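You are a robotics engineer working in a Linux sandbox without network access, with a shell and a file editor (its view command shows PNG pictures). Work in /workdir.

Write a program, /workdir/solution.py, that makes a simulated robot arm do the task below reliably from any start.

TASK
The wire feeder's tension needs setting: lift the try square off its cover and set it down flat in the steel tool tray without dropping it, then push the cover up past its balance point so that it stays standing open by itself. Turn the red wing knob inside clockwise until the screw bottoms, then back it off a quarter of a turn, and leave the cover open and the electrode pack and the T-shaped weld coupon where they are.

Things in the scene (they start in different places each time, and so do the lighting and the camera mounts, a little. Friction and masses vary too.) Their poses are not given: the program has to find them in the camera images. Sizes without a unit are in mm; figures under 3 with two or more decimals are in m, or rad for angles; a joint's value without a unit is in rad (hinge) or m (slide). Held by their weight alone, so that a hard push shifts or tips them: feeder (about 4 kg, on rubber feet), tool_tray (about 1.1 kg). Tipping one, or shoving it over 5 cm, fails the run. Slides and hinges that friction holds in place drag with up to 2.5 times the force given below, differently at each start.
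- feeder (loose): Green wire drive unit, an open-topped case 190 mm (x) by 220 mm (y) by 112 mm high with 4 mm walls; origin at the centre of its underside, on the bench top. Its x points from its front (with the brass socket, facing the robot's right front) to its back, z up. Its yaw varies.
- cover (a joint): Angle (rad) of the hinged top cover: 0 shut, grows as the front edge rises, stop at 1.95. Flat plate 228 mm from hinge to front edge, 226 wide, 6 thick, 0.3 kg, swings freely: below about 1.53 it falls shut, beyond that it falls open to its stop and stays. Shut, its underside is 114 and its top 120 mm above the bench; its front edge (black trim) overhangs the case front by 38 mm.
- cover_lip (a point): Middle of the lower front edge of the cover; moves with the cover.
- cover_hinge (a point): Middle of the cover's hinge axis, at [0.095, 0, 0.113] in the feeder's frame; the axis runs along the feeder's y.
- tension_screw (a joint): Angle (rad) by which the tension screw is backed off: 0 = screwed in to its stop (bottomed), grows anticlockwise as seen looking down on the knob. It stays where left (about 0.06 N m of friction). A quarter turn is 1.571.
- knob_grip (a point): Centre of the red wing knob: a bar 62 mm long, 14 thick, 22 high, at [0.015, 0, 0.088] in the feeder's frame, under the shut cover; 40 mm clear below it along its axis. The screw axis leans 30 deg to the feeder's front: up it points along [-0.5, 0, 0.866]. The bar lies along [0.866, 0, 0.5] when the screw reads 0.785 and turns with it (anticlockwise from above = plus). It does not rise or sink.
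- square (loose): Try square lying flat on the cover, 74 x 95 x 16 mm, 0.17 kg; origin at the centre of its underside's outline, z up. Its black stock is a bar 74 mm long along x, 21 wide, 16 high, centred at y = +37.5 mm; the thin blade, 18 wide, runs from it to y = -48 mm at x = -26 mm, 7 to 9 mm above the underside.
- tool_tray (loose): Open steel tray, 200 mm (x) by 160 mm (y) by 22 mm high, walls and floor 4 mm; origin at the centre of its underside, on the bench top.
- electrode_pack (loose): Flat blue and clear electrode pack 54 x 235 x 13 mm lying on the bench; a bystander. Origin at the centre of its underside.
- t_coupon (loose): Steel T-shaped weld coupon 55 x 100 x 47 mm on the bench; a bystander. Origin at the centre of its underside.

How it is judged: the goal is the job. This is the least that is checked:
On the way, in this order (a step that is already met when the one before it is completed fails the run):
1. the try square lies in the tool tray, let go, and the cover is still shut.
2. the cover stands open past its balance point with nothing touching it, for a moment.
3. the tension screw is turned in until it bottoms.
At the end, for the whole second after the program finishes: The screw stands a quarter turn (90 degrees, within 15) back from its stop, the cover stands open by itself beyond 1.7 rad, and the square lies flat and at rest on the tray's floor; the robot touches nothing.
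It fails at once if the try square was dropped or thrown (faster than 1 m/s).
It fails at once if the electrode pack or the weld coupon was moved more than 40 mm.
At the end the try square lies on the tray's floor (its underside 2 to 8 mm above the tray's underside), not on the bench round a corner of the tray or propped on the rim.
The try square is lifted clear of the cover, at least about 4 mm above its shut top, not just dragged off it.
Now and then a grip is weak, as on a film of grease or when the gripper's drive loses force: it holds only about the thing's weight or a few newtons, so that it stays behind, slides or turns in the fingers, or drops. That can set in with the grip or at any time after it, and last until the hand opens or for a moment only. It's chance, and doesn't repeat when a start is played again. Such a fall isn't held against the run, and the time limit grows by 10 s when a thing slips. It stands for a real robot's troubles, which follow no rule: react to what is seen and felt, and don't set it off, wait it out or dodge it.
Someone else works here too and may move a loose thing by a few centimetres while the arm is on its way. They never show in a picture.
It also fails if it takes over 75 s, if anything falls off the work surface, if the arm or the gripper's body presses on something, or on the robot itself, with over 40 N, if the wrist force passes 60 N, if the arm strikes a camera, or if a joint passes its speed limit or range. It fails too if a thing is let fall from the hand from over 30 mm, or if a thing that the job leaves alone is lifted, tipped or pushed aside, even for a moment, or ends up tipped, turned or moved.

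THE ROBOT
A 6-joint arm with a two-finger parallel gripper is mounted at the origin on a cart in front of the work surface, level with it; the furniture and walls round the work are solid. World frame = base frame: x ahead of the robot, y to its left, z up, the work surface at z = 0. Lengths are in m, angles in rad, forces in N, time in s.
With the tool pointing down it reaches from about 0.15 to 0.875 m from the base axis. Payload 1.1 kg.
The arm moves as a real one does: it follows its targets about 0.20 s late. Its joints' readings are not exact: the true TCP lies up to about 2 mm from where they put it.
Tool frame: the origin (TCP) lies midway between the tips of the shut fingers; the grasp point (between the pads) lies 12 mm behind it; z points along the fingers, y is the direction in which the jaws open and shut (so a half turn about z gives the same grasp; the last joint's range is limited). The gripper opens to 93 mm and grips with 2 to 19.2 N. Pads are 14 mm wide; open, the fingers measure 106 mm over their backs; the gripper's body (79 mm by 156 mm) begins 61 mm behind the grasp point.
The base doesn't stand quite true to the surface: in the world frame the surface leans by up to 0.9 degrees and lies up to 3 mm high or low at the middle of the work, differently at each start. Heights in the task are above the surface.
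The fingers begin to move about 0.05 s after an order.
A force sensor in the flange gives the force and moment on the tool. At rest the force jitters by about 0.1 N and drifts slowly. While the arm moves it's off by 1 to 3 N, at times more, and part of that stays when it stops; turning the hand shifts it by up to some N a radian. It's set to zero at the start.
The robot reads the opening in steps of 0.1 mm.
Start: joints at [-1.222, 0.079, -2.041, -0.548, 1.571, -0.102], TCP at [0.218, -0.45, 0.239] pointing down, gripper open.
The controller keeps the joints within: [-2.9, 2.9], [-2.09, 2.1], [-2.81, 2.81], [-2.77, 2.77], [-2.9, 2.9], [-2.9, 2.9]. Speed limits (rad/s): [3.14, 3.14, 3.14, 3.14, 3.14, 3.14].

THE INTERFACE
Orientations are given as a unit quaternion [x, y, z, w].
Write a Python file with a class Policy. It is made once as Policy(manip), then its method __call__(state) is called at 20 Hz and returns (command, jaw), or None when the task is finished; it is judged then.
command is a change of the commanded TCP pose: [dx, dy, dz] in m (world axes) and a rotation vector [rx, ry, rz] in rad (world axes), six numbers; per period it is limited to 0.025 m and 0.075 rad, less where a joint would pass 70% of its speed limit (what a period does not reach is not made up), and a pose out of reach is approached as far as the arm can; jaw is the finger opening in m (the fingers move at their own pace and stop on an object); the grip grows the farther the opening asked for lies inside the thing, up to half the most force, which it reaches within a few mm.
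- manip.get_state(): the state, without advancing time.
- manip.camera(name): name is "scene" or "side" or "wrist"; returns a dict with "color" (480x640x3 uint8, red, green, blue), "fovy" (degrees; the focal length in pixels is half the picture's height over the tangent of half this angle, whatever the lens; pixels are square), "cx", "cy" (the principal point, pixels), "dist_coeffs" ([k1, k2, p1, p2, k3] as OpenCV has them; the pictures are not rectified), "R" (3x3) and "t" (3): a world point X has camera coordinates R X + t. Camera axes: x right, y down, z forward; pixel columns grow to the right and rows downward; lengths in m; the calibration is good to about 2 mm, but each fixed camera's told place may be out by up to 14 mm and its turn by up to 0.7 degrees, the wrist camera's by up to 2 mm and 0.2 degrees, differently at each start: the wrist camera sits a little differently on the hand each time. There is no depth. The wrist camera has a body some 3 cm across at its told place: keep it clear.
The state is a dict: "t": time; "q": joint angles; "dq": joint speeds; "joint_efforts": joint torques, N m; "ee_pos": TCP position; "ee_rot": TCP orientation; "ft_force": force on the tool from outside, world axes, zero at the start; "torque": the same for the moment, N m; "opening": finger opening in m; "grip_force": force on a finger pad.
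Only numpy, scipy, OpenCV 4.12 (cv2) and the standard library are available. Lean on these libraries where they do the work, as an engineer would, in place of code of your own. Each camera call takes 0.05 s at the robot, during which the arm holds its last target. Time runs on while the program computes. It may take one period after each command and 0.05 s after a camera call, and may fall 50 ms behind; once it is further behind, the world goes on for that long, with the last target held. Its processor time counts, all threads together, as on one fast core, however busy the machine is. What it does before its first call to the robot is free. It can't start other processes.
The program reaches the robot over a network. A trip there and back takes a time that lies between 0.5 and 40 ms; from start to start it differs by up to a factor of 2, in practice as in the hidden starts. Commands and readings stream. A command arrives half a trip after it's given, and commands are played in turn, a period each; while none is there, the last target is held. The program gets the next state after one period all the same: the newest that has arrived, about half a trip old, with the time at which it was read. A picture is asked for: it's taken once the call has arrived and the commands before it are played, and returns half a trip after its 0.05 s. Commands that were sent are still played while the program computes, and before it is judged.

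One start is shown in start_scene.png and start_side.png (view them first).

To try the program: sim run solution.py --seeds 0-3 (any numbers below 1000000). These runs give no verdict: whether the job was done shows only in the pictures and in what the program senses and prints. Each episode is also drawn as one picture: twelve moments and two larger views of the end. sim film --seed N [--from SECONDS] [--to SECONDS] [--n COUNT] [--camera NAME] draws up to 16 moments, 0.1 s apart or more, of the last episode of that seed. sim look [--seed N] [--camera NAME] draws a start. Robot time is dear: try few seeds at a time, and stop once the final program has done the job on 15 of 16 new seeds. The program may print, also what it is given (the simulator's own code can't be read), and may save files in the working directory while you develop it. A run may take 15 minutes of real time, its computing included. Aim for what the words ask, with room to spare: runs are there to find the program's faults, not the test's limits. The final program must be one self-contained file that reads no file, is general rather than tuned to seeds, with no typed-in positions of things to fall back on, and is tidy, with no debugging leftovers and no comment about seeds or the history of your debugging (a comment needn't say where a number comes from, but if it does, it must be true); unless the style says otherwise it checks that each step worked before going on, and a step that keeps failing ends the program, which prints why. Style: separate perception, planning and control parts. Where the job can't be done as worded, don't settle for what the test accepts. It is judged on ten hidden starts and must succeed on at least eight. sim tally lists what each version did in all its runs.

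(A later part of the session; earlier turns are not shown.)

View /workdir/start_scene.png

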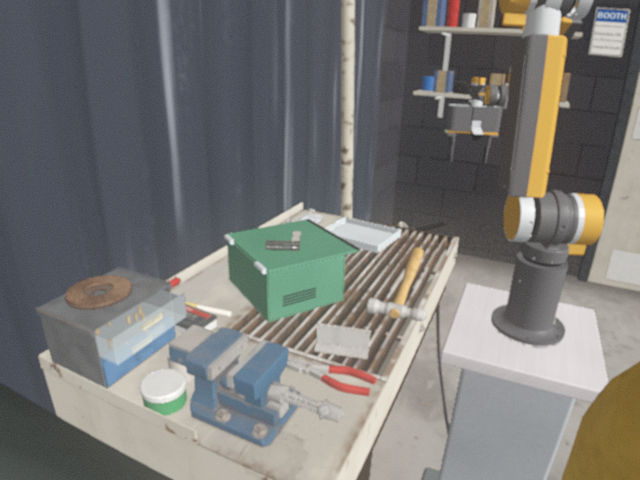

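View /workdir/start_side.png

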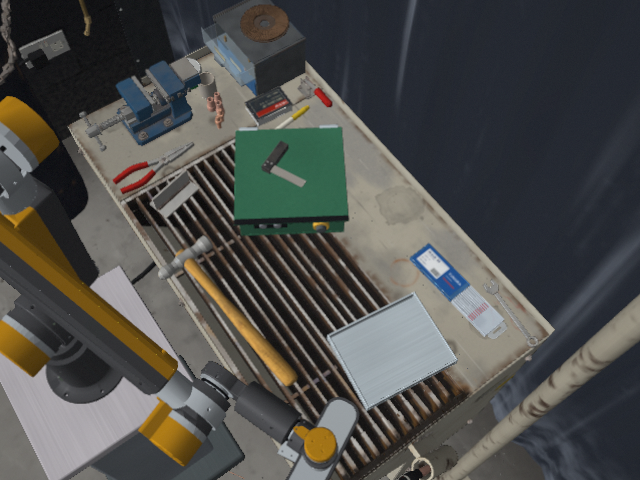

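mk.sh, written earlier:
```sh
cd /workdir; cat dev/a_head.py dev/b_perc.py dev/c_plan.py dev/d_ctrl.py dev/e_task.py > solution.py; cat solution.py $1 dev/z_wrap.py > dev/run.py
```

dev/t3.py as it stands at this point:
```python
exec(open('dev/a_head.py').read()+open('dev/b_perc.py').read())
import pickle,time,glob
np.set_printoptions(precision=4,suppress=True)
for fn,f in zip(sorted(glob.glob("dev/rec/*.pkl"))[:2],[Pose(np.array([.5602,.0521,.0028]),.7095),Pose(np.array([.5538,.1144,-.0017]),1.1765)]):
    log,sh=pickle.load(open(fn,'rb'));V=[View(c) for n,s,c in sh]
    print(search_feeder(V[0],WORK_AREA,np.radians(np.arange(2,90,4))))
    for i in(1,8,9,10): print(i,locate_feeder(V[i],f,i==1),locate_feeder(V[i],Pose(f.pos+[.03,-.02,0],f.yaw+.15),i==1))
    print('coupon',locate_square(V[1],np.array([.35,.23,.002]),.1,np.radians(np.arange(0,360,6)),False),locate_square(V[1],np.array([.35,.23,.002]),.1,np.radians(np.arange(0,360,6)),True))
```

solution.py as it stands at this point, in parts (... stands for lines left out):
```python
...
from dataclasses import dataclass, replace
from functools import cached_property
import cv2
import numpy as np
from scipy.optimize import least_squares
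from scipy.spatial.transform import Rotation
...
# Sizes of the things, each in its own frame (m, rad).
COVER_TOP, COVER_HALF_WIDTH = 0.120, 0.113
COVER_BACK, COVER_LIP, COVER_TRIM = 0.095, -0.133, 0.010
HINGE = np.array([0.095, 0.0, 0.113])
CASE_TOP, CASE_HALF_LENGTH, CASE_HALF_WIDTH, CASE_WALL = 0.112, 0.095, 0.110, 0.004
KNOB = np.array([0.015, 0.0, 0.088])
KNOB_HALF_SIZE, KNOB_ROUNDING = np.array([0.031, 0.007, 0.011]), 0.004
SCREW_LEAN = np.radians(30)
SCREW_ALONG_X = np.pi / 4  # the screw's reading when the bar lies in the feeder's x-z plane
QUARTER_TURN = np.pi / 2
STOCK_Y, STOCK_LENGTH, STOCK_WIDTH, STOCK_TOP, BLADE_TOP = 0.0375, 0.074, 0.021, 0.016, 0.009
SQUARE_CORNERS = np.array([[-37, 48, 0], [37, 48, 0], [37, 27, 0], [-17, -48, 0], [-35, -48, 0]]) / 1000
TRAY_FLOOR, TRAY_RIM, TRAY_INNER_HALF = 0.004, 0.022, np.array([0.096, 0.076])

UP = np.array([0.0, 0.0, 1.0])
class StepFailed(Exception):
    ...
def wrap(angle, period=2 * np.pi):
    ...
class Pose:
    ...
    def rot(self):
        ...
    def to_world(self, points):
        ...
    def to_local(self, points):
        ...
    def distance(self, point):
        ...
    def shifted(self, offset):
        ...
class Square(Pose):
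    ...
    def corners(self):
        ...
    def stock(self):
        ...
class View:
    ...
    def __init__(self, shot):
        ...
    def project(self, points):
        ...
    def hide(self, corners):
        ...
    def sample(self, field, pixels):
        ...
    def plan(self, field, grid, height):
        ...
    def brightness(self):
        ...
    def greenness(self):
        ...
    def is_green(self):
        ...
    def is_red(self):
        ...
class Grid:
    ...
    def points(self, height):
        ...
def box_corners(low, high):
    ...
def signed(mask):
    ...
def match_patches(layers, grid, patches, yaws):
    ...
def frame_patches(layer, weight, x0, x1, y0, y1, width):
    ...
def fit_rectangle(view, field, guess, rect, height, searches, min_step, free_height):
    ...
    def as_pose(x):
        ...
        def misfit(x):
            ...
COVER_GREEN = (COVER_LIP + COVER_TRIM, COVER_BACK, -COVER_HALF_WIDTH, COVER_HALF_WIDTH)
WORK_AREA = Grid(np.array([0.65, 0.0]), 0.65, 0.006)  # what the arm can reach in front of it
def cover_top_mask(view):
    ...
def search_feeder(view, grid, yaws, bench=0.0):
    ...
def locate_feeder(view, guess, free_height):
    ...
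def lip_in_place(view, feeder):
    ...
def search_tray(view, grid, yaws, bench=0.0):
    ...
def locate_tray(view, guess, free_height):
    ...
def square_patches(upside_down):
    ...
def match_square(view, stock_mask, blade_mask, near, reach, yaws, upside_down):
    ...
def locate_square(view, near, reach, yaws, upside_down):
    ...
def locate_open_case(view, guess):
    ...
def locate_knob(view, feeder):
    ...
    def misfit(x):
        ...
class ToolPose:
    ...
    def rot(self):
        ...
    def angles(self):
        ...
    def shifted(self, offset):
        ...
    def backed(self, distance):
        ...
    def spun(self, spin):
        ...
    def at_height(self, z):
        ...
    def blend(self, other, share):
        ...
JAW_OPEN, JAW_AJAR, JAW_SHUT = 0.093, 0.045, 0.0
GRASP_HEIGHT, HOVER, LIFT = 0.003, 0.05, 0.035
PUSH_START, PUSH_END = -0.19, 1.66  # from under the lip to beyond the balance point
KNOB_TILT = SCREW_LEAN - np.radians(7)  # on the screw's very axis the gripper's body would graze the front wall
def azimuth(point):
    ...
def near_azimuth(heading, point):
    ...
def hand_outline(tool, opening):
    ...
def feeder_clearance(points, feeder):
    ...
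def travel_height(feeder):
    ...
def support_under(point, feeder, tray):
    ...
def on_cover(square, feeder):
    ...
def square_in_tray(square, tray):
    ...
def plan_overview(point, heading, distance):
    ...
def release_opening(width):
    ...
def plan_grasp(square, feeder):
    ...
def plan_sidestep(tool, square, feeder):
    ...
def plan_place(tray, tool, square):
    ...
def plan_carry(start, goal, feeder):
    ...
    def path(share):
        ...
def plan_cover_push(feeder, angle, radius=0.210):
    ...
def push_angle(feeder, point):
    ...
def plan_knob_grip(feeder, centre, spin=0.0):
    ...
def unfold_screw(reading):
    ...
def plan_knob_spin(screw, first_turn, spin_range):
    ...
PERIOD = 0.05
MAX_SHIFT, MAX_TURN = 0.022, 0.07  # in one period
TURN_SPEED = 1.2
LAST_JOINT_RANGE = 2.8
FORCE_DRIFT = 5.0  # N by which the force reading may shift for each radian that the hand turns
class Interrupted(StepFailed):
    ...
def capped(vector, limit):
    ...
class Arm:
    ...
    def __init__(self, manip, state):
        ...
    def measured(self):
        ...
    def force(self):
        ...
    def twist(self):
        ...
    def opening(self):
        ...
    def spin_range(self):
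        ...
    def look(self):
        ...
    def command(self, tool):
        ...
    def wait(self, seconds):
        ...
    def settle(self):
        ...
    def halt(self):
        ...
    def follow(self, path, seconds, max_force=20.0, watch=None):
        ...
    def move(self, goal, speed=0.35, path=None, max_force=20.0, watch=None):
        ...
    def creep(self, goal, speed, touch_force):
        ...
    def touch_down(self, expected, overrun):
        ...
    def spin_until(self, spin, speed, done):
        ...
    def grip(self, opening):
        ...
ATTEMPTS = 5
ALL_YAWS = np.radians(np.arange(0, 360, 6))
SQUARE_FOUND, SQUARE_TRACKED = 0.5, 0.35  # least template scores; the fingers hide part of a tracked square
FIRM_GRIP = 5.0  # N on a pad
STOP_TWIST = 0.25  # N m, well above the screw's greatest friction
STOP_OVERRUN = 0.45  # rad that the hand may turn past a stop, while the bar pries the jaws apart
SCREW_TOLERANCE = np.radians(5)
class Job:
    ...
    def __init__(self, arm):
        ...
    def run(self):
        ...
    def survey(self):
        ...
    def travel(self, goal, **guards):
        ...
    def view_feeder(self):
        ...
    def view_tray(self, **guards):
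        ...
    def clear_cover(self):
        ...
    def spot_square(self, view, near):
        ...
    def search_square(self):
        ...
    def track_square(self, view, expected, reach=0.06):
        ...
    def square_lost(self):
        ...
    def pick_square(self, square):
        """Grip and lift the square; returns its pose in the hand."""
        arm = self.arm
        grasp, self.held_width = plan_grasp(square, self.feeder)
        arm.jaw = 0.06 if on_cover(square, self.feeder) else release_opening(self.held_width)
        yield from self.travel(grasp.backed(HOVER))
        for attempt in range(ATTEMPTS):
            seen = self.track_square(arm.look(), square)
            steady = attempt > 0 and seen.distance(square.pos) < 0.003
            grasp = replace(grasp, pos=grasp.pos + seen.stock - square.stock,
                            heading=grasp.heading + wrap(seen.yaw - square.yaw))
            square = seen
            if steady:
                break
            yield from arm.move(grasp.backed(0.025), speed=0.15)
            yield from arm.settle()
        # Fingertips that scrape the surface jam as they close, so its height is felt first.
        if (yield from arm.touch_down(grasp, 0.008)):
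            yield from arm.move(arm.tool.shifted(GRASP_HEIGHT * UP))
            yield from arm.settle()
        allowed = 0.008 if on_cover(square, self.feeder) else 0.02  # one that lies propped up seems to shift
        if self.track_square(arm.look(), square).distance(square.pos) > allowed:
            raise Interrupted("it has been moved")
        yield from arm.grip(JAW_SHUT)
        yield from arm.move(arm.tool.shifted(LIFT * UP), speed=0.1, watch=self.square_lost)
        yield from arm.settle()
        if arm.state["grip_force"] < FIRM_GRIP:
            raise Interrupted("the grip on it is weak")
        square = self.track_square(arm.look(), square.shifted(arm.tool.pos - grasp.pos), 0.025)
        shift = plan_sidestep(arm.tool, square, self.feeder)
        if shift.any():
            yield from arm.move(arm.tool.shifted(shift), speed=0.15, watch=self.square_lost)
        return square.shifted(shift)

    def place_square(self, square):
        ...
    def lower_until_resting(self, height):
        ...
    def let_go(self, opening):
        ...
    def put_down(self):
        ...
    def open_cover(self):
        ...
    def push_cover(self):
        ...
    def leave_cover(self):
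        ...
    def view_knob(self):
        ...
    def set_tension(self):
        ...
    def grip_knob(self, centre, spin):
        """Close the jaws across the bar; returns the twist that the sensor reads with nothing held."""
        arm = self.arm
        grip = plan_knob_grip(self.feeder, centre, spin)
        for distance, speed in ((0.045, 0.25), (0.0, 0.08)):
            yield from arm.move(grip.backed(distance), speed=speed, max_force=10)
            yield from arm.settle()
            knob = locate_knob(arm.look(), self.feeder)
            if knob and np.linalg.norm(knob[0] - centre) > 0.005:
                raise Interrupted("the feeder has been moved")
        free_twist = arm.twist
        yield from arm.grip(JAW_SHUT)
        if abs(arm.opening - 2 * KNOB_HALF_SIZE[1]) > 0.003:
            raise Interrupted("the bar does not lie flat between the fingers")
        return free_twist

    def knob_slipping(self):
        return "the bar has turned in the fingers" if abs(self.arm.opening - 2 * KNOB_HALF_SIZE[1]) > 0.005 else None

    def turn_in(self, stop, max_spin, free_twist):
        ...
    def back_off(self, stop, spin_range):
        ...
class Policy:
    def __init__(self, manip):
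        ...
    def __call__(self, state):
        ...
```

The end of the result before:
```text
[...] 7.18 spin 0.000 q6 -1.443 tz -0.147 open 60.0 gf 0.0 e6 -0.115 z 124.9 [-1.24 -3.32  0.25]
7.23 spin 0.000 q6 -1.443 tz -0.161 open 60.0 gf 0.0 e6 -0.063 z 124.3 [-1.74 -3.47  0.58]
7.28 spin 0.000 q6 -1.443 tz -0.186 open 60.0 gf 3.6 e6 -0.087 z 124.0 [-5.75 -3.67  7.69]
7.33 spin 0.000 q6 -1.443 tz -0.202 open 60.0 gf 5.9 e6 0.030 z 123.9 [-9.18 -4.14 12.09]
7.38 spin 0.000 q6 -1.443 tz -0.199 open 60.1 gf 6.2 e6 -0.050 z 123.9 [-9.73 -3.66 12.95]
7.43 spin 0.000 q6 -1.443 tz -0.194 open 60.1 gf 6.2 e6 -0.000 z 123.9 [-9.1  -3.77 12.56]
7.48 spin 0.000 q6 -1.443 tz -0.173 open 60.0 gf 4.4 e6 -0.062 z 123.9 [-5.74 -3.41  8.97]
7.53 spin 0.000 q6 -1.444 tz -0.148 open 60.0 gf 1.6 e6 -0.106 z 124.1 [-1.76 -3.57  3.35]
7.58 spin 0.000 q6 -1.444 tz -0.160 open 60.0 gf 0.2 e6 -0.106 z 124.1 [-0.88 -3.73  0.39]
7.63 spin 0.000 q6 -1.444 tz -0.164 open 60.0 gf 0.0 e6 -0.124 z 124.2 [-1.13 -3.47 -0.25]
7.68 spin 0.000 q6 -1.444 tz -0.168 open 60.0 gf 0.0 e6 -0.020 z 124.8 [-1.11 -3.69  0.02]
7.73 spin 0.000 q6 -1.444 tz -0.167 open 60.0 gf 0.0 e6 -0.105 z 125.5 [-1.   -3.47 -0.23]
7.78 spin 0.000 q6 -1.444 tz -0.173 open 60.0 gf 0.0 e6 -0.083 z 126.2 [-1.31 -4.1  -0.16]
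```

```bash
cd /workdir; python3 - <<'E'
exec(open('dev/ed.py').read())
s=open('dev/d_ctrl.py').read().rstrip('\n')+'''

    def close_on(self, width):
        """Take a full grip on a thing of known width, meeting it gently."""
        yield from self.grip(width + 0.008)
        for opening in np.arange(width + 0.006, width - 0.003, -0.0015):
            self.jaw = opening
            yield self.command(self.tool)
        yield from self.grip(JAW_SHUT)


'''
open('dev/d_ctrl.py','w').write(s)
edit('dev/e_task.py',("        yield from arm.grip(JAW_SHUT)\n        yield from arm.move(arm.tool.shifted(LIFT","        yield from arm.close_on(self.held_width)\n        yield from arm.move(arm.tool.shifted(LIFT"),
("        yield from arm.grip(JAW_SHUT)\n        if abs(arm.opening - 2 * KNOB_HALF_SIZE[1])","        yield from arm.close_on(KNOB_THICKNESS)\n        if abs(arm.opening - KNOB_THICKNESS)"),("2 * KNOB_HALF_SIZE[1]","KNOB_THICKNESS"))
edit('dev/a_head.py',("SCREW_LEAN =","KNOB_THICKNESS = 2 * KNOB_HALF_SIZE[1]\nSCREW_LEAN ="))
E
sh dev/mk.sh; awk 'length>120{print FNR}' solution.py; sed -n '1,/- planning/p' solution.py
```

```bash
cd /workdir; sed -n '/- task$/,$p' solution.py
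```

```text
"""Set the wire feeder's tension: clear the cover, open it, bottom the screw, back it off.

The file has four parts: perception (pictures to poses), planning (poses to tool poses),
control (tool poses to commands) and the task, which runs the steps and checks each one.
"""
from dataclasses import dataclass, replace
from functools import cached_property

import cv2
import numpy as np
from scipy.optimize import least_squares
from scipy.spatial.transform import Rotation

cv2.setNumThreads(1)

# Sizes of the things, each in its own frame (m, rad).
COVER_TOP, COVER_HALF_WIDTH = 0.120, 0.113
COVER_BACK, COVER_LIP, COVER_TRIM = 0.095, -0.133, 0.010
HINGE = np.array([0.095, 0.0, 0.113])
CASE_TOP, CASE_HALF_LENGTH, CASE_HALF_WIDTH, CASE_WALL = 0.112, 0.095, 0.110, 0.004
KNOB = np.array([0.015, 0.0, 0.088])
KNOB_HALF_SIZE, KNOB_ROUNDING = np.array([0.031, 0.007, 0.011]), 0.004
KNOB_THICKNESS = 2 * KNOB_HALF_SIZE[1]
SCREW_LEAN = np.radians(30)
SCREW_ALONG_X = np.pi / 4  # the screw's reading when the bar lies in the feeder's x-z plane
QUARTER_TURN = np.pi / 2
STOCK_Y, STOCK_LENGTH, STOCK_WIDTH, STOCK_TOP, BLADE_TOP = 0.0375, 0.074, 0.021, 0.016, 0.009
SQUARE_CORNERS = np.array([[-37, 48, 0], [37, 48, 0], [37, 27, 0], [-17, -48, 0], [-35, -48, 0]]) / 1000
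TRAY_FLOOR, TRAY_RIM, TRAY_INNER_HALF = 0.004, 0.022, np.array([0.096, 0.076])

UP = np.array([0.0, 0.0, 1.0])


class StepFailed(Exception):
    """A step cannot be completed; the message says why."""


def wrap(angle, period=2 * np.pi):
    return (angle + period / 2) % period - period / 2


@dataclass
class Pose:
    """Frame of a thing that stands upright."""
    pos: np.ndarray
    yaw: float

    @property
    def rot(self):
        return Rotation.from_euler("z", self.yaw)

    def to_world(self, points):
        return self.rot.apply(np.asarray(points, float)) + self.pos

    def to_local(self, points):
        return self.rot.inv().apply(np.asarray(points, float) - self.pos)

    def distance(self, point):
        return np.linalg.norm((self.pos - point)[:2])

    def shifted(self, offset):
        return replace(self, pos=self.pos + offset)


@dataclass
class Square(Pose):
    """The try square; one that has fallen on its back is the mirror image in x."""
    upside_down: bool = False

    @property
    def corners(self):
        return self.to_world(SQUARE_CORNERS * [-1 if self.upside_down else 1, 1, 1])

    @property
    def stock(self):
        return self.to_world([0, STOCK_Y, 0])


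# ------------------------------------------------------------------------------ perception

class View:
    """One picture with its calibration."""

    def __init__(self, shot):
        self.image = shot["color"].astype(np.float32)
        self.R, self.t = np.asarray(shot["R"]), np.asarray(shot["t"])
        self.eye = -self.R.T @ self.t
        self.focal = self.image.shape[0] / 2 / np.tan(np.radians(shot["fovy"]) / 2)
        self.centre = np.array([shot["cx"], shot["cy"]])
        self.dist = np.asarray(shot["dist_coeffs"], float)
        self.hidden = np.zeros(self.image.shape[:2], np.uint8)

    def project(self, points):
        cam = np.asarray(points) @ self.R.T + self.t
        depth = np.maximum(cam[..., 2], 1e-3)
        x, y = np.clip(cam[..., 0] / depth, -1.3, 1.3), np.clip(cam[..., 1] / depth, -1.3, 1.3)
        k1, k2, p1, p2, k3 = self.dist
        r2 = x * x + y * y
        gain = 1 + r2 * (k1 + r2 * (k2 + r2 * k3))
        return self.centre + self.focal * np.stack(
            [x * gain + 2 * p1 * x * y + p2 * (r2 + 2 * x * x),
             y * gain + 2 * p2 * x * y + p1 * (r2 + 2 * y * y)], axis=-1)

    def hide(self, corners):
        """Ignore the part of the picture that a convex body covers."""
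        cv2.fillConvexPoly(self.hidden, cv2.convexHull(self.project(corners).astype(np.int32)), 1)

    def sample(self, field, pixels):
        """Values of a per-pixel field at a 2-D array of pixels; NaN where nothing is seen."""
        field = np.where(self.hidden > 0, np.float32(np.nan), field.astype(np.float32))
        return cv2.remap(field, pixels.astype(np.float32), None, cv2.INTER_LINEAR, borderValue=np.nan)

    def plan(self, field, grid, height):
        """A field drawn from above as if it lay in a level plane; zero where nothing is seen."""
        return np.nan_to_num(self.sample(field, self.project(grid.points(height))))

    @cached_property
    def brightness(self):
        return cv2.cvtColor(self.image, cv2.COLOR_RGB2GRAY)

    @cached_property
    def greenness(self):
        """High for hues from green to teal, which covers the feeder's paint under warm and cold light."""
        red, green, blue = cv2.split(self.image)
        return np.minimum(green - red, 2 * green - red - blue)

    @cached_property
    def is_green(self):
        return self.greenness > 0.2 * self.image[..., 1] + 6

    @cached_property
    def is_red(self):
        """Judged by hue, since glare turns the knob pink."""
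        red, green, blue = cv2.split(self.image)
        redness = red - np.maximum(green, blue)
        return (redness > 28) & (redness > 0.15 * red) & (np.abs(green - blue) < 0.5 * redness)


@dataclass
class Grid:
    """Square raster of a level plane: x along the columns, y along the rows."""
    centre: np.ndarray
    reach: float
    cell: float

    def points(self, height):
        steps = np.arange(-round(self.reach / self.cell), round(self.reach / self.cell) + 1) * self.cell
        x, y = np.meshgrid(self.centre[0] + steps, self.centre[1] + steps)
        return np.stack([x, y, np.full_like(x, height)], axis=-1)


def box_corners(low, high):
    return np.stack(np.meshgrid(*zip(low, high)), axis=-1).reshape(-1, 3)


def signed(mask):
    return np.where(mask, np.float32(1), np.float32(-1))


def match_patches(layers, grid, patches, yaws):
    """Best placing (xy, yaw, score) of a template of weighted rectangles on plan views.

    A patch is (layer, weight, x0, x1, y0, y1), in mm in the thing's frame; the score is the
    weighted mean of the layers' means over the patches.
    """
    size = layers[0].shape[0]
    middle = (size - 1) / 2
    bounds = np.round(np.array([p[2:] for p in patches]) / 1000 / grid.cell).astype(int)
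    pad = np.abs(bounds).max()
    span = size - 2 * pad + 1
    best = (None, 0.0, -np.inf)
    for yaw in yaws:
        turn = cv2.getRotationMatrix2D((middle, middle), np.degrees(yaw), 1)
        sums = [cv2.integral(cv2.warpAffine(layer, turn, (size, size)), sdepth=cv2.CV_32F) for layer in layers]
        score = np.zeros((span, span), np.float32)
        for (layer, weight, *_), (x0, x1, y0, y1) in zip(patches, bounds + pad):
            rows = sums[layer][y1:y1 + span] - sums[layer][y0:y0 + span]
            score += (rows[:, x1:x1 + span] - rows[:, x0:x0 + span]) * np.float32(weight / ((x1 - x0) * (y1 - y0)))
        _, peak, _, cell = cv2.minMaxLoc(score)
        if peak > best[2]:
            offset = (np.array(cell) + pad - 0.5 - middle) * grid.cell
            best = (grid.centre[:2] + Rotation.from_euler("z", yaw).apply([*offset, 0])[:2], yaw, peak)
    return best[0], best[1], best[2] / sum(abs(p[1]) for p in patches)


def frame_patches(layer, weight, x0, x1, y0, y1, width):
    """Four patches that surround a rectangle."""
    return [(layer, weight / 4, *r) for r in ((x0 - width, x0, y0, y1), (x1, x1 + width, y0, y1),
                                              (x0, x1, y0 - width, y0), (x0, x1, y1, y1 + width))]


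def fit_rectangle(view, field, guess, rect, height, searches, min_step, free_height):
    """Refine a pose on the edges of a level rectangle (x0, x1, y0, y1) where a field drops outwards.

    Returns None unless the edges that are seen agree and fix the pose.
    """
    x0, x1, y0, y1 = rect
    corners = np.array([[x0, y0, height], [x1, y0, height], [x1, y1, height], [x0, y1, height]])
    sides = np.roll(corners, -1, axis=0) - corners
    shares = np.linspace(0.04, 0.96, 40)
    side_of = np.repeat(np.arange(4), len(shares))
    points = corners[side_of] + sides[side_of] * np.tile(shares, 4)[:, None]
    ahead = points + 0.01 * sides[side_of]

    def as_pose(x):
        return Pose(np.r_[x[:2], x[3] if free_height else guess.pos[2]], x[2])

    x = np.r_[guess.pos[:2], guess.yaw, guess.pos[2]][:4 if free_height else 3]
    for search in searches:
        pixels = view.project(as_pose(x).to_world(points))
        along = view.project(as_pose(x).to_world(ahead)) - pixels
        outward = np.c_[-along[:, 1], along[:, 0]] / (np.linalg.norm(along, axis=1, keepdims=True) + 1e-9)
        steps = np.arange(-search, search + 1.0)
        profile = view.sample(field, pixels[:, None] + steps[:, None] * outward[:, None])
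        drop = np.nan_to_num(profile[:, :-2] - profile[:, 2:])
        peak = np.clip((drop >= np.maximum(min_step, 0.5 * drop.max(1, keepdims=True))).argmax(1) + 1,
                       1, drop.shape[1] - 2)
        around = np.maximum(np.take_along_axis(drop, peak[:, None] + [-1, 0, 1], 1), 0)
        offset = steps[peak + 1] + around @ [-1, 0, 1] / (around.sum(1) + 1e-9)
        seen = around.max(1) >= min_step
        if seen.sum() < 30:
            return None
        edge = (pixels + offset[:, None] * outward)[seen]

        def misfit(x):
            gap = view.project(as_pose(x).to_world(points[seen])) - edge
            return (gap * outward[seen]).sum(1)

        for scale in (search / 3, 1.0):
            fit = least_squares(misfit, x, loss="cauchy", f_scale=scale, x_scale="jac", max_nfev=8)
            x = fit.x
    support = np.bincount(side_of[seen][np.abs(fit.fun) < 1.5], minlength=4) >= 8
    if support.sum() < (3 if free_height else 2) or not (support[::2].any() and support[1::2].any()):
        return None
    return as_pose(x) if abs(as_pose(x).pos[2]) < 0.014 else None  # the bench is nearly level with the base


COVER_GREEN = (COVER_LIP + COVER_TRIM, COVER_BACK, -COVER_HALF_WIDTH, COVER_HALF_WIDTH)
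WORK_AREA = Grid(np.array([0.65, 0.0]), 0.65, 0.006)  # what the arm can reach in front of it


def cover_top_mask(view):
    """The green that faces up; the case's walls are darker."""
    green, level = view.is_green, view.image[..., 1]
    return green & (level > 0.62 * np.median(level[green])) if green.any() else green


def search_feeder(view, grid, yaws, bench=0.0):
    """Rough pose of the feeder from its shut green cover."""
    green = view.plan(signed(cover_top_mask(view)), grid, bench + COVER_TOP)
    rect = 1000 * np.array(COVER_GREEN)
    patches = [(0, 0.5, *rect)] + frame_patches(0, 1, *(rect + [12, -12, 12, -12]), 12)
    patches += frame_patches(0, -1, *rect, 12)
    xy, yaw, score = match_patches([green], grid, patches, yaws)
    return Pose(np.r_[xy, bench], yaw) if score > 0.35 else None


def locate_feeder(view, guess, free_height):
    """Pose of the feeder, with its cover shut, from a close view."""
    rough = search_feeder(view, Grid(guess.pos, 0.23, 0.004), guess.yaw + np.radians(np.arange(-21, 22, 3)),
                          guess.pos[2])
    return rough and fit_rectangle(view, view.greenness, rough, COVER_GREEN, COVER_TOP, (20, 6), 15, free_height)


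def lip_in_place(view, feeder):
    """Whether the border between the cover's green and its trim is where the pose puts it."""
    x, y = np.meshgrid(COVER_GREEN[0] + np.array([0.006, -0.004]), np.linspace(-0.06, 0.06, 25))
    points = feeder.to_world(np.c_[x.ravel(), y.ravel(), np.full(x.size, COVER_TOP)])
    green = np.nan_to_num(view.sample(signed(cover_top_mask(view)), view.project(points).reshape(-1, 2, 2)))
    behind, ahead = green.mean(axis=0)
    return behind > 0.5 and ahead < -0.5


def search_tray(view, grid, yaws, bench=0.0):
    """Rough pose of the tray: a bright, plain rectangle with edges all round it."""
    light = view.plan(np.where(view.is_green, 1, view.brightness), grid, bench + TRAY_RIM / 2)
    kernel = np.ones((3, 3), np.uint8)
    darkest, brightest = cv2.erode(light, kernel), cv2.dilate(light, kernel)
    plain = signed((darkest > 0.85 * brightest) & (darkest > 0.5 * np.percentile(light[light > 0], 90)))
    plain[darkest == 0] = 0
    patches = [(0, 1, -88, 88, -68, 68)] + frame_patches(0, -1, -94, 94, -74, 74, 12)
    patches += frame_patches(0, 0.5, -76, 76, -56, 56, 12)
    xy, yaw, score = match_patches([plain], grid, patches, yaws)
    return Pose(np.r_[xy, bench], yaw) if score > 0.3 else None


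def locate_tray(view, guess, free_height):
    """Pose of the tray from a close view: its floor is brighter than its inner walls."""
    rough = search_tray(view, Grid(guess.pos, 0.19, 0.003), guess.yaw + np.radians(np.arange(-21, 22, 3)),
                        guess.pos[2])
    x, y = TRAY_INNER_HALF
    return rough and fit_rectangle(view, view.brightness, rough, (-x, x, -y, y), TRAY_FLOOR, (16, 5), 25,
                                   free_height)


def square_patches(upside_down):
    """Template on the layers 0: dark steel at the stock's top, 1: bright at the blade, 2: rivets."""
    patches = [(0, 1.0, -37, 37, 27, 48), (1, 0.5, -35, -17, -48, 27),
               (1, -0.1, -41, -35, -48, 20), (1, -0.1, -17, -11, -48, 20),
               (2, 0.1, -35, -19, 30, 45), (2, -0.1, 19, 35, 30, 45)] + frame_patches(0, -0.6, -37, 37, 27, 48, 6)
    return [(*p[:2], -p[3], -p[2], *p[4:]) for p in patches] if upside_down else patches


def match_square(view, stock_mask, blade_mask, near, reach, yaws, upside_down):
    """(pose, score) of the square's template, placed coarsely and then finely."""
    stock, blade = signed(stock_mask), signed(blade_mask)
    xy, patches = near, square_patches(upside_down)
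    for cell in (0.003, 0.001):
        grid = Grid(xy, reach + 0.06, cell)
        layers = [view.plan(stock, grid, near[2] + STOCK_TOP), view.plan(blade, grid, near[2] + BLADE_TOP),
                  view.plan(blade, grid, near[2] + STOCK_TOP)]
        xy, yaw, score = match_patches(layers, grid, patches, yaws)
        reach, yaws = 0.015, yaw + np.radians(np.arange(-5, 5.1, 1))
    return Square(np.r_[xy, near[2]], yaw, upside_down), score


def locate_square(view, near, reach, yaws, upside_down):
    """(pose, score) of the try square lying within reach of a point, at that point's height.

    It is told by its shades of grey or, if glare spoils those, by its outline against the green cover.
    """
    light = view.brightness / np.percentile(view.brightness[::4, ::4], 99)
    grey = np.ptp(view.image, axis=2) < 0.32 * view.brightness + 6
    place = near, reach, yaws, upside_down
    square, score = match_square(view, grey & (light > 0.17) & (light < 0.58), grey & (light > 0.6), *place)
    if score < 0.55 and near[2] > COVER_TOP / 2:
        outline = ~view.is_green
        other, other_score = match_square(view, outline, outline, *place)
        if other_score - 0.1 > score:
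            return other, other_score - 0.1
    return square, score


def locate_open_case(view, guess):
    """Pose of the feeder from the outer edge of its rim, with the cover open."""
    rim = (-CASE_HALF_LENGTH, CASE_HALF_LENGTH, -CASE_HALF_WIDTH, CASE_HALF_WIDTH)
    green = cv2.blur(100 * view.is_green.astype(np.float32), (3, 3))
    return fit_rectangle(view, green, guess, rim, CASE_TOP, (24, 6), 40, False)


def locate_knob(view, feeder):
    """(centre, screw reading modulo a half turn) from the red bar's outline, or None if it isn't seen."""
    guess = feeder.to_world(KNOB)
    scale = view.focal / np.linalg.norm(guess - view.eye)
    _, labels, stats, centres = cv2.connectedComponentsWithStats(view.is_red.astype(np.uint8))
    away = np.linalg.norm(centres - view.project(guess), axis=1) / scale
    area = np.where(away < 0.07, stats[:, cv2.CC_STAT_AREA] / scale ** 2, 0)[1:]
    if not area.size or area.max() < 0.0004:
        return None
    outline = cv2.convexHull(cv2.findNonZero((labels == area.argmax() + 1).astype(np.uint8)))[:, 0]
    fan = np.linspace(0, 2 * np.pi, 48, endpoint=False)
    directions = np.array([np.cos(fan), np.sin(fan)])
    extents = (outline @ directions).max(axis=0) + 0.5
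    core = box_corners(KNOB_ROUNDING - KNOB_HALF_SIZE, KNOB_HALF_SIZE - KNOB_ROUNDING)

    def misfit(x):
        bar = Rotation.from_euler("ZYZ", [feeder.yaw, -SCREW_LEAN, x[2] - SCREW_ALONG_X])
        pixels = view.project(bar.apply(core) + [x[0], x[1], guess[2]])
        return ((pixels @ directions).max(axis=0) - extents) / scale + KNOB_ROUNDING

    starts = [np.r_[guess[:2], angle] for angle in (0, np.pi / 3, 2 * np.pi / 3)]
    fit = min((least_squares(misfit, x, x_scale=[1, 1, 30], max_nfev=15) for x in starts), key=lambda f: f.cost)
    if np.sqrt(np.mean(fit.fun ** 2)) > 0.002:
        return None
    return np.r_[fit.x[:2], guess[2]], fit.x[2] % np.pi


# -------------------------------------------------------------------------------- planning
```

```text
# ------------------------------------------------------------------------------------ task

ATTEMPTS = 5
ALL_YAWS = np.radians(np.arange(0, 360, 6))
SQUARE_FOUND, SQUARE_TRACKED = 0.5, 0.35  # least template scores; the fingers hide part of a tracked square
FIRM_GRIP = 5.0  # N on a pad
STOP_TWIST = 0.25  # N m, well above the screw's greatest friction
STOP_OVERRUN = 0.45  # rad that the hand may turn past a stop, while the bar pries the jaws apart
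SCREW_TOLERANCE = np.radians(5)


class Job:
    """The steps of the task, each with its check."""

    def __init__(self, arm):
        self.arm = arm
        self.feeder = self.tray = None
        self.held_width = STOCK_WIDTH

    def run(self):
        self.survey()
        yield from self.view_tray()
        yield from self.clear_cover()
        yield from self.open_cover()
        yield from self.set_tension()

    def survey(self):
        """Find the feeder and the tray roughly, in the fixed camera that looks down on the bench."""
        for _ in range(ATTEMPTS):
            view = View(self.arm.manip.camera("side"))
            self.feeder = search_feeder(view, WORK_AREA, np.radians(np.arange(2, 90, 4)))  # it faces right front
            self.tray = search_tray(view, WORK_AREA, np.radians(np.arange(-90, 90, 5)))
            if self.feeder and self.tray:
                return
        raise StepFailed("the feeder or the tray is not to be seen")

    def travel(self, goal, **guards):
        """Go to a pose by way of the travel height."""
        arm, safe = self.arm, travel_height(self.feeder)
        if arm.tool.pos[2] < safe - 0.005:
            yield from arm.move(arm.tool.at_height(safe), **guards)
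        yield from arm.move(goal.at_height(max(safe, goal.pos[2])), **guards)
        if goal.pos[2] < safe:
            yield from arm.move(goal, speed=0.25, **guards)
        yield from arm.settle()

    def view_feeder(self):
        """Measure the shut feeder from above and return the picture."""
        self.arm.jaw = JAW_OPEN
        for distance in (0.19, 0.25, 0.22):
            centre = self.feeder.to_world([-0.015, 0, COVER_TOP])
            yield from self.travel(plan_overview(centre, self.feeder.yaw, distance))
            view = self.arm.look()
            if feeder := locate_feeder(view, self.feeder, True):
                self.feeder = feeder
                return view
        raise StepFailed("the feeder's shut cover is not to be seen from above")

    def view_tray(self, **guards):
        """Measure the tray from above."""
        for distance in (0.19, 0.25, 0.22):
            heading = azimuth(self.tray.pos) + wrap(self.tray.yaw - azimuth(self.tray.pos), np.pi)
            yield from self.travel(plan_overview(self.tray.pos, heading, distance), **guards)
            if tray := locate_tray(self.arm.look(), self.tray, True):
                self.tray = tray
                return
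        raise StepFailed("the tray is not to be seen from above")

    # The try square

    def clear_cover(self):
        """Move the square until it is seen lying wholly inside the tray."""
        view = yield from self.view_feeder()
        square = self.spot_square(view, self.feeder.pos) or (yield from self.search_square())
        for _ in range(ATTEMPTS):
            try:
                square = yield from self.pick_square(square)
                square = yield from self.place_square(square)
            except Interrupted as reason:
                print(f"looking for the square again: {reason}")
                yield from self.put_down()
                square = yield from self.search_square()
            if square_in_tray(square, self.tray):
                if square.upside_down:
                    print("the try square turned over when it fell and lies on its back in the tray")
                return
        raise StepFailed("the try square could not be laid in the tray")

    def spot_square(self, view, near):
        """The square's pose if it is seen lying on the cover, the bench or the tray near a point."""
        found = []
        for height, upside_down in ((COVER_TOP, False), (0.0, False), (0.0, True)):
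            point = np.r_[near[:2], self.feeder.pos[2] + height]
            square, score = locate_square(view, point, 0.16, ALL_YAWS, upside_down)
            support, square.pos[2] = support_under(square.stock, self.feeder, self.tray)
            if score > SQUARE_FOUND and (support == "cover") == (height > 0):
                if support == "cover" and score > 0.7:
                    return square
                found.append((score - 0.02 * upside_down, square))
        return max(found, key=lambda entry: entry[0])[1] if found else None

    def search_square(self):
        """Look for the square below the hand, in front of the feeder, in the tray and on the cover."""
        self.arm.jaw = JAW_OPEN
        for place in (self.arm.tool.pos, self.feeder.to_world([-0.24, 0, 0]), self.tray.pos, self.feeder.pos):
            level = support_under(place, self.feeder, self.tray)[1]
            yield from self.travel(plan_overview(np.r_[place[:2], level], azimuth(place) + 0.6, 0.21))
            view = self.arm.look()
            if self.tray.distance(place) < 0.15:
                self.tray = locate_tray(view, self.tray, True) or self.tray
            if self.feeder.distance(place) < 0.12:
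                self.feeder = locate_feeder(view, self.feeder, False) or self.feeder
            if square := self.spot_square(view, place):
                return square
        raise StepFailed("the try square is nowhere to be seen")

    def track_square(self, view, expected, reach=0.06):
        """Find the square again near a known pose."""
        yaws = expected.yaw + np.radians(np.arange(-30, 31, 5))
        square, score = locate_square(view, expected.pos, reach, yaws, expected.upside_down)
        if score < SQUARE_TRACKED:
            raise Interrupted("it is not where it was expected")
        return square

    def square_lost(self):
        return None if -0.006 < self.arm.opening - self.held_width < 0.009 else "it is not between the fingers"

    def pick_square(self, square):
        """Grip and lift the square; returns its pose in the hand."""
        arm = self.arm
        grasp, self.held_width = plan_grasp(square, self.feeder)
        arm.jaw = 0.06 if on_cover(square, self.feeder) else release_opening(self.held_width)
        yield from self.travel(grasp.backed(HOVER))
        for attempt in range(ATTEMPTS):
            seen = self.track_square(arm.look(), square)
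            steady = attempt > 0 and seen.distance(square.pos) < 0.003
            grasp = replace(grasp, pos=grasp.pos + seen.stock - square.stock,
                            heading=grasp.heading + wrap(seen.yaw - square.yaw))
            square = seen
            if steady:
                break
            yield from arm.move(grasp.backed(0.025), speed=0.15)
            yield from arm.settle()
        # Fingertips that scrape the surface jam as they close, so its height is felt first.
        if (yield from arm.touch_down(grasp, 0.008)):
            yield from arm.move(arm.tool.shifted(GRASP_HEIGHT * UP))
            yield from arm.settle()
        allowed = 0.008 if on_cover(square, self.feeder) else 0.02  # one that lies propped up seems to shift
        if self.track_square(arm.look(), square).distance(square.pos) > allowed:
            raise Interrupted("it has been moved")
        yield from arm.close_on(self.held_width)
        yield from arm.move(arm.tool.shifted(LIFT * UP), speed=0.1, watch=self.square_lost)
        yield from arm.settle()
        if arm.state["grip_force"] < FIRM_GRIP:
            raise Interrupted("the grip on it is weak")
        square = self.track_square(arm.look(), square.shifted(arm.tool.pos - grasp.pos), 0.025)
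        shift = plan_sidestep(arm.tool, square, self.feeder)
        if shift.any():
            yield from arm.move(arm.tool.shifted(shift), speed=0.15, watch=self.square_lost)
        return square.shifted(shift)

    def place_square(self, square):
        """Lay the held square in the tray, looking at the tray on the way down; returns where it then lies."""
        arm, grasp, safe = self.arm, self.arm.tool, travel_height(self.feeder)
        if grasp.pos[2] < safe - 0.005:
            yield from arm.move(grasp.at_height(safe), watch=self.square_lost)
        above = plan_place(self.tray, grasp, square)[0].shifted(0.06 * UP)
        yield from arm.move(above, path=plan_carry(arm.tool, above, self.feeder), watch=self.square_lost)
        for _ in range(2):
            yield from arm.settle()
            tray = locate_tray(arm.look(), self.tray, False)
            if tray is None:
                yield from self.view_tray(watch=self.square_lost)
            self.tray = tray or self.tray
            place, expected = plan_place(self.tray, grasp, square)
            yield from arm.move(place.shifted(0.025 * UP), speed=0.15, watch=self.square_lost)
        yield from self.lower_until_resting(place.pos[2])
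        yield from self.let_go(release_opening(self.held_width))
        yield from self.travel(arm.tool.at_height(safe))
        view = arm.look()
        self.tray = locate_tray(view, self.tray, False) or self.tray
        return self.track_square(view, expected)

    def lower_until_resting(self, height):
        """Lower the square until it is felt to rest; one that hangs askew touches early and is pressed level."""
        arm = self.arm
        yield from arm.touch_down(arm.tool.at_height(height), 0.01)
        if arm.tool.pos[2] > height + 0.008:
            yield from arm.creep(arm.tool.at_height(height), 0.012, 3.0)

    def let_go(self, opening):
        yield from self.arm.grip(max(opening, self.arm.jaw))
        yield from self.arm.move(self.arm.tool.backed(HOVER), speed=0.2)

    def put_down(self):
        """Empty the hand without dropping what it may still hold."""
        arm = self.arm
        yield from arm.wait(0.3)
        if arm.jaw == JAW_SHUT and arm.opening > STOCK_WIDTH / 2:
            height = support_under(arm.tool.pos, self.feeder, self.tray)[1] + GRASP_HEIGHT
            yield from arm.creep(arm.tool.at_height(min(arm.tool.pos[2], height + 0.035)), 0.06, 5.0)
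            yield from self.lower_until_resting(height)
        yield from self.let_go(release_opening(self.held_width))

    # The cover

    def open_cover(self):
        """Push the cover over its balance point. It rests only shut or wide open, so seeing the knob is the check."""
        for attempt in range(ATTEMPTS):
            if attempt:
                yield from self.view_feeder()
            try:
                yield from self.push_cover()
            except Interrupted as reason:
                print(f"trying the cover again: {reason}")
                yield from self.leave_cover()
                continue
            self.arm.jaw = JAW_AJAR
            if (yield from self.view_knob()):
                return
            print("trying the cover again: the knob is not to be seen")
        raise StepFailed("the cover could not be opened")

    def push_cover(self):
        arm = self.arm
        arm.jaw = JAW_SHUT
        yield from self.travel(plan_cover_push(self.feeder, 0.0, 0.27).shifted(0.1 * UP))
        feeder = locate_feeder(arm.look(), self.feeder, False)
        if feeder is None:
            raise Interrupted("it is not where it was expected")
        self.feeder = feeder
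        yield from arm.move(plan_cover_push(feeder, -0.14, 0.27), speed=0.2, max_force=10)
        yield from arm.settle()
        if not lip_in_place(arm.look(), feeder):
            raise Interrupted("the feeder has been moved")
        yield from arm.move(plan_cover_push(feeder, PUSH_START), speed=0.1, max_force=10)
        yield from arm.follow(lambda share: plan_cover_push(feeder, PUSH_START + share * (PUSH_END - PUSH_START)),
                              4.0, max_force=12)
        yield from arm.settle()

    def leave_cover(self):
        """Let a raised cover down again and back out from under the lip."""
        arm, feeder = self.arm, self.feeder
        angle = push_angle(feeder, arm.tool.pos)
        if angle > PUSH_START and np.linalg.norm(feeder.to_local(arm.tool.pos) - HINGE) < 0.22:
            yield from arm.follow(lambda share: plan_cover_push(feeder, angle + share * (PUSH_START - angle)),
                                  0.5 + 2 * (angle - PUSH_START))
        outward = max(0.0, feeder.to_local(arm.tool.pos)[0] - COVER_LIP + 0.06)
        yield from arm.move(arm.tool.shifted(feeder.rot.apply([-outward, 0, 0])), speed=0.15)

    # The screw

    def view_knob(self):
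        """From above the open case: (knob centre, screw reading modulo a half turn), or None."""
        arm = self.arm
        for distance, spin in ((0.10, 0.0), (0.14, 0.8), (0.12, -0.8)):
            yield from arm.move(plan_knob_grip(self.feeder, self.feeder.to_world(KNOB), spin).backed(distance))
            yield from arm.settle()
            view = arm.look()
            if knob := locate_knob(view, self.feeder):
                guess = Pose(self.feeder.pos + knob[0] - self.feeder.to_world(KNOB), self.feeder.yaw)
                self.feeder = locate_open_case(view, guess) or guess
                return locate_knob(view, self.feeder)
        return None

    def set_tension(self):
        """Bottom the screw and back it off, with as many fresh grips as it takes."""
        bottomed = False
        for _ in range(2 * ATTEMPTS):
            knob = yield from self.view_knob()
            if knob is None:
                raise StepFailed("the knob is not to be seen")
            centre, screw = knob[0], unfold_screw(knob[1])
            if bottomed and abs(screw - QUARTER_TURN) < SCREW_TOLERANCE:
                print(f"done: the screw stands {np.degrees(screw):.0f} degrees back from its stop")
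                return
            try:
                turn = screw - QUARTER_TURN if bottomed else screw + STOP_OVERRUN
                spin_range = self.arm.spin_range
                spin = plan_knob_spin(screw, turn, spin_range)
                free_twist = yield from self.grip_knob(centre, spin)
                stop = spin + screw
                if not bottomed:
                    stop = yield from self.turn_in(stop, spin_range[1], free_twist)
                    bottomed = stop is not None
                if bottomed:
                    yield from self.back_off(stop, spin_range)
            except Interrupted as reason:
                print(f"gripping the knob again: {reason}")
            yield from self.let_go(JAW_AJAR)
        raise StepFailed("the screw could not be set" if bottomed else "the screw does not bottom")

    def grip_knob(self, centre, spin):
        """Close the jaws across the bar; returns the twist that the sensor reads with nothing held."""
        arm = self.arm
        grip = plan_knob_grip(self.feeder, centre, spin)
        for distance, speed in ((0.045, 0.25), (0.0, 0.08)):
            yield from arm.move(grip.backed(distance), speed=speed, max_force=10)
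            yield from arm.settle()
            knob = locate_knob(arm.look(), self.feeder)
            if knob and np.linalg.norm(knob[0] - centre) > 0.005:
                raise Interrupted("the feeder has been moved")
        free_twist = arm.twist
        yield from arm.close_on(KNOB_THICKNESS)
        if abs(arm.opening - KNOB_THICKNESS) > 0.003:
            raise Interrupted("the bar does not lie flat between the fingers")
        return free_twist

    def knob_slipping(self):
        return "the bar has turned in the fingers" if abs(self.arm.opening - KNOB_THICKNESS) > 0.005 else None

    def turn_in(self, stop, max_spin, free_twist):
        """Turn clockwise, feeling for the stop at each half turn where the bar's direction allows one.

        Returns the spin that matches the stop, or None if the wrist runs out of range first.
        """
        arm = self.arm
        while stop + STOP_OVERRUN < max_spin:
            if arm.tool.spin < stop - 0.1:
                yield from arm.move(arm.tool.spun(stop - 0.1), watch=self.knob_slipping)
            if (yield from arm.spin_until(stop + STOP_OVERRUN, 0.4, lambda: arm.twist - free_twist > STOP_TWIST)):
                yield from arm.wait(0.25)
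                knob = locate_knob(arm.look(), self.feeder)
                if knob and abs(wrap(knob[1], np.pi)) > 0.2:
                    raise Interrupted("it is held back short of its stop")
                return stop
            if reason := self.knob_slipping():
                raise Interrupted(reason)
            stop += np.pi
        yield from arm.move(arm.tool.spun(max(arm.tool.spin, min(stop - 0.3, max_spin))), watch=self.knob_slipping)
        yield from arm.settle()
        return None

    def back_off(self, stop, spin_range):
        """Turn to a quarter turn from the stop, then make up what the bar lags behind the fingers."""
        arm = self.arm
        spin = stop - QUARTER_TURN
        for _ in range(3):
            yield from arm.move(arm.tool.spun(np.clip(spin, *spin_range)))
            yield from arm.settle()
            if reason := self.knob_slipping():
                raise Interrupted(reason)
            knob = locate_knob(arm.look(), self.feeder)
            error = wrap(knob[1] - QUARTER_TURN, np.pi) if knob else 0.0
            if abs(error) < SCREW_TOLERANCE / 3:
                return
            spin += error


class Policy:
    def __init__(self, manip):
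        self.manip = manip
        self.arm = self.steps = None

    def __call__(self, state):
        if self.arm is None:
            self.arm = Arm(self.manip, state)
            self.steps = Job(self.arm).run()
        self.arm.state = state
        try:
            return next(self.steps, None)
        except StepFailed as reason:
            print(f"stopped at {state['t']:.1f} s: {reason}")
            return None
```

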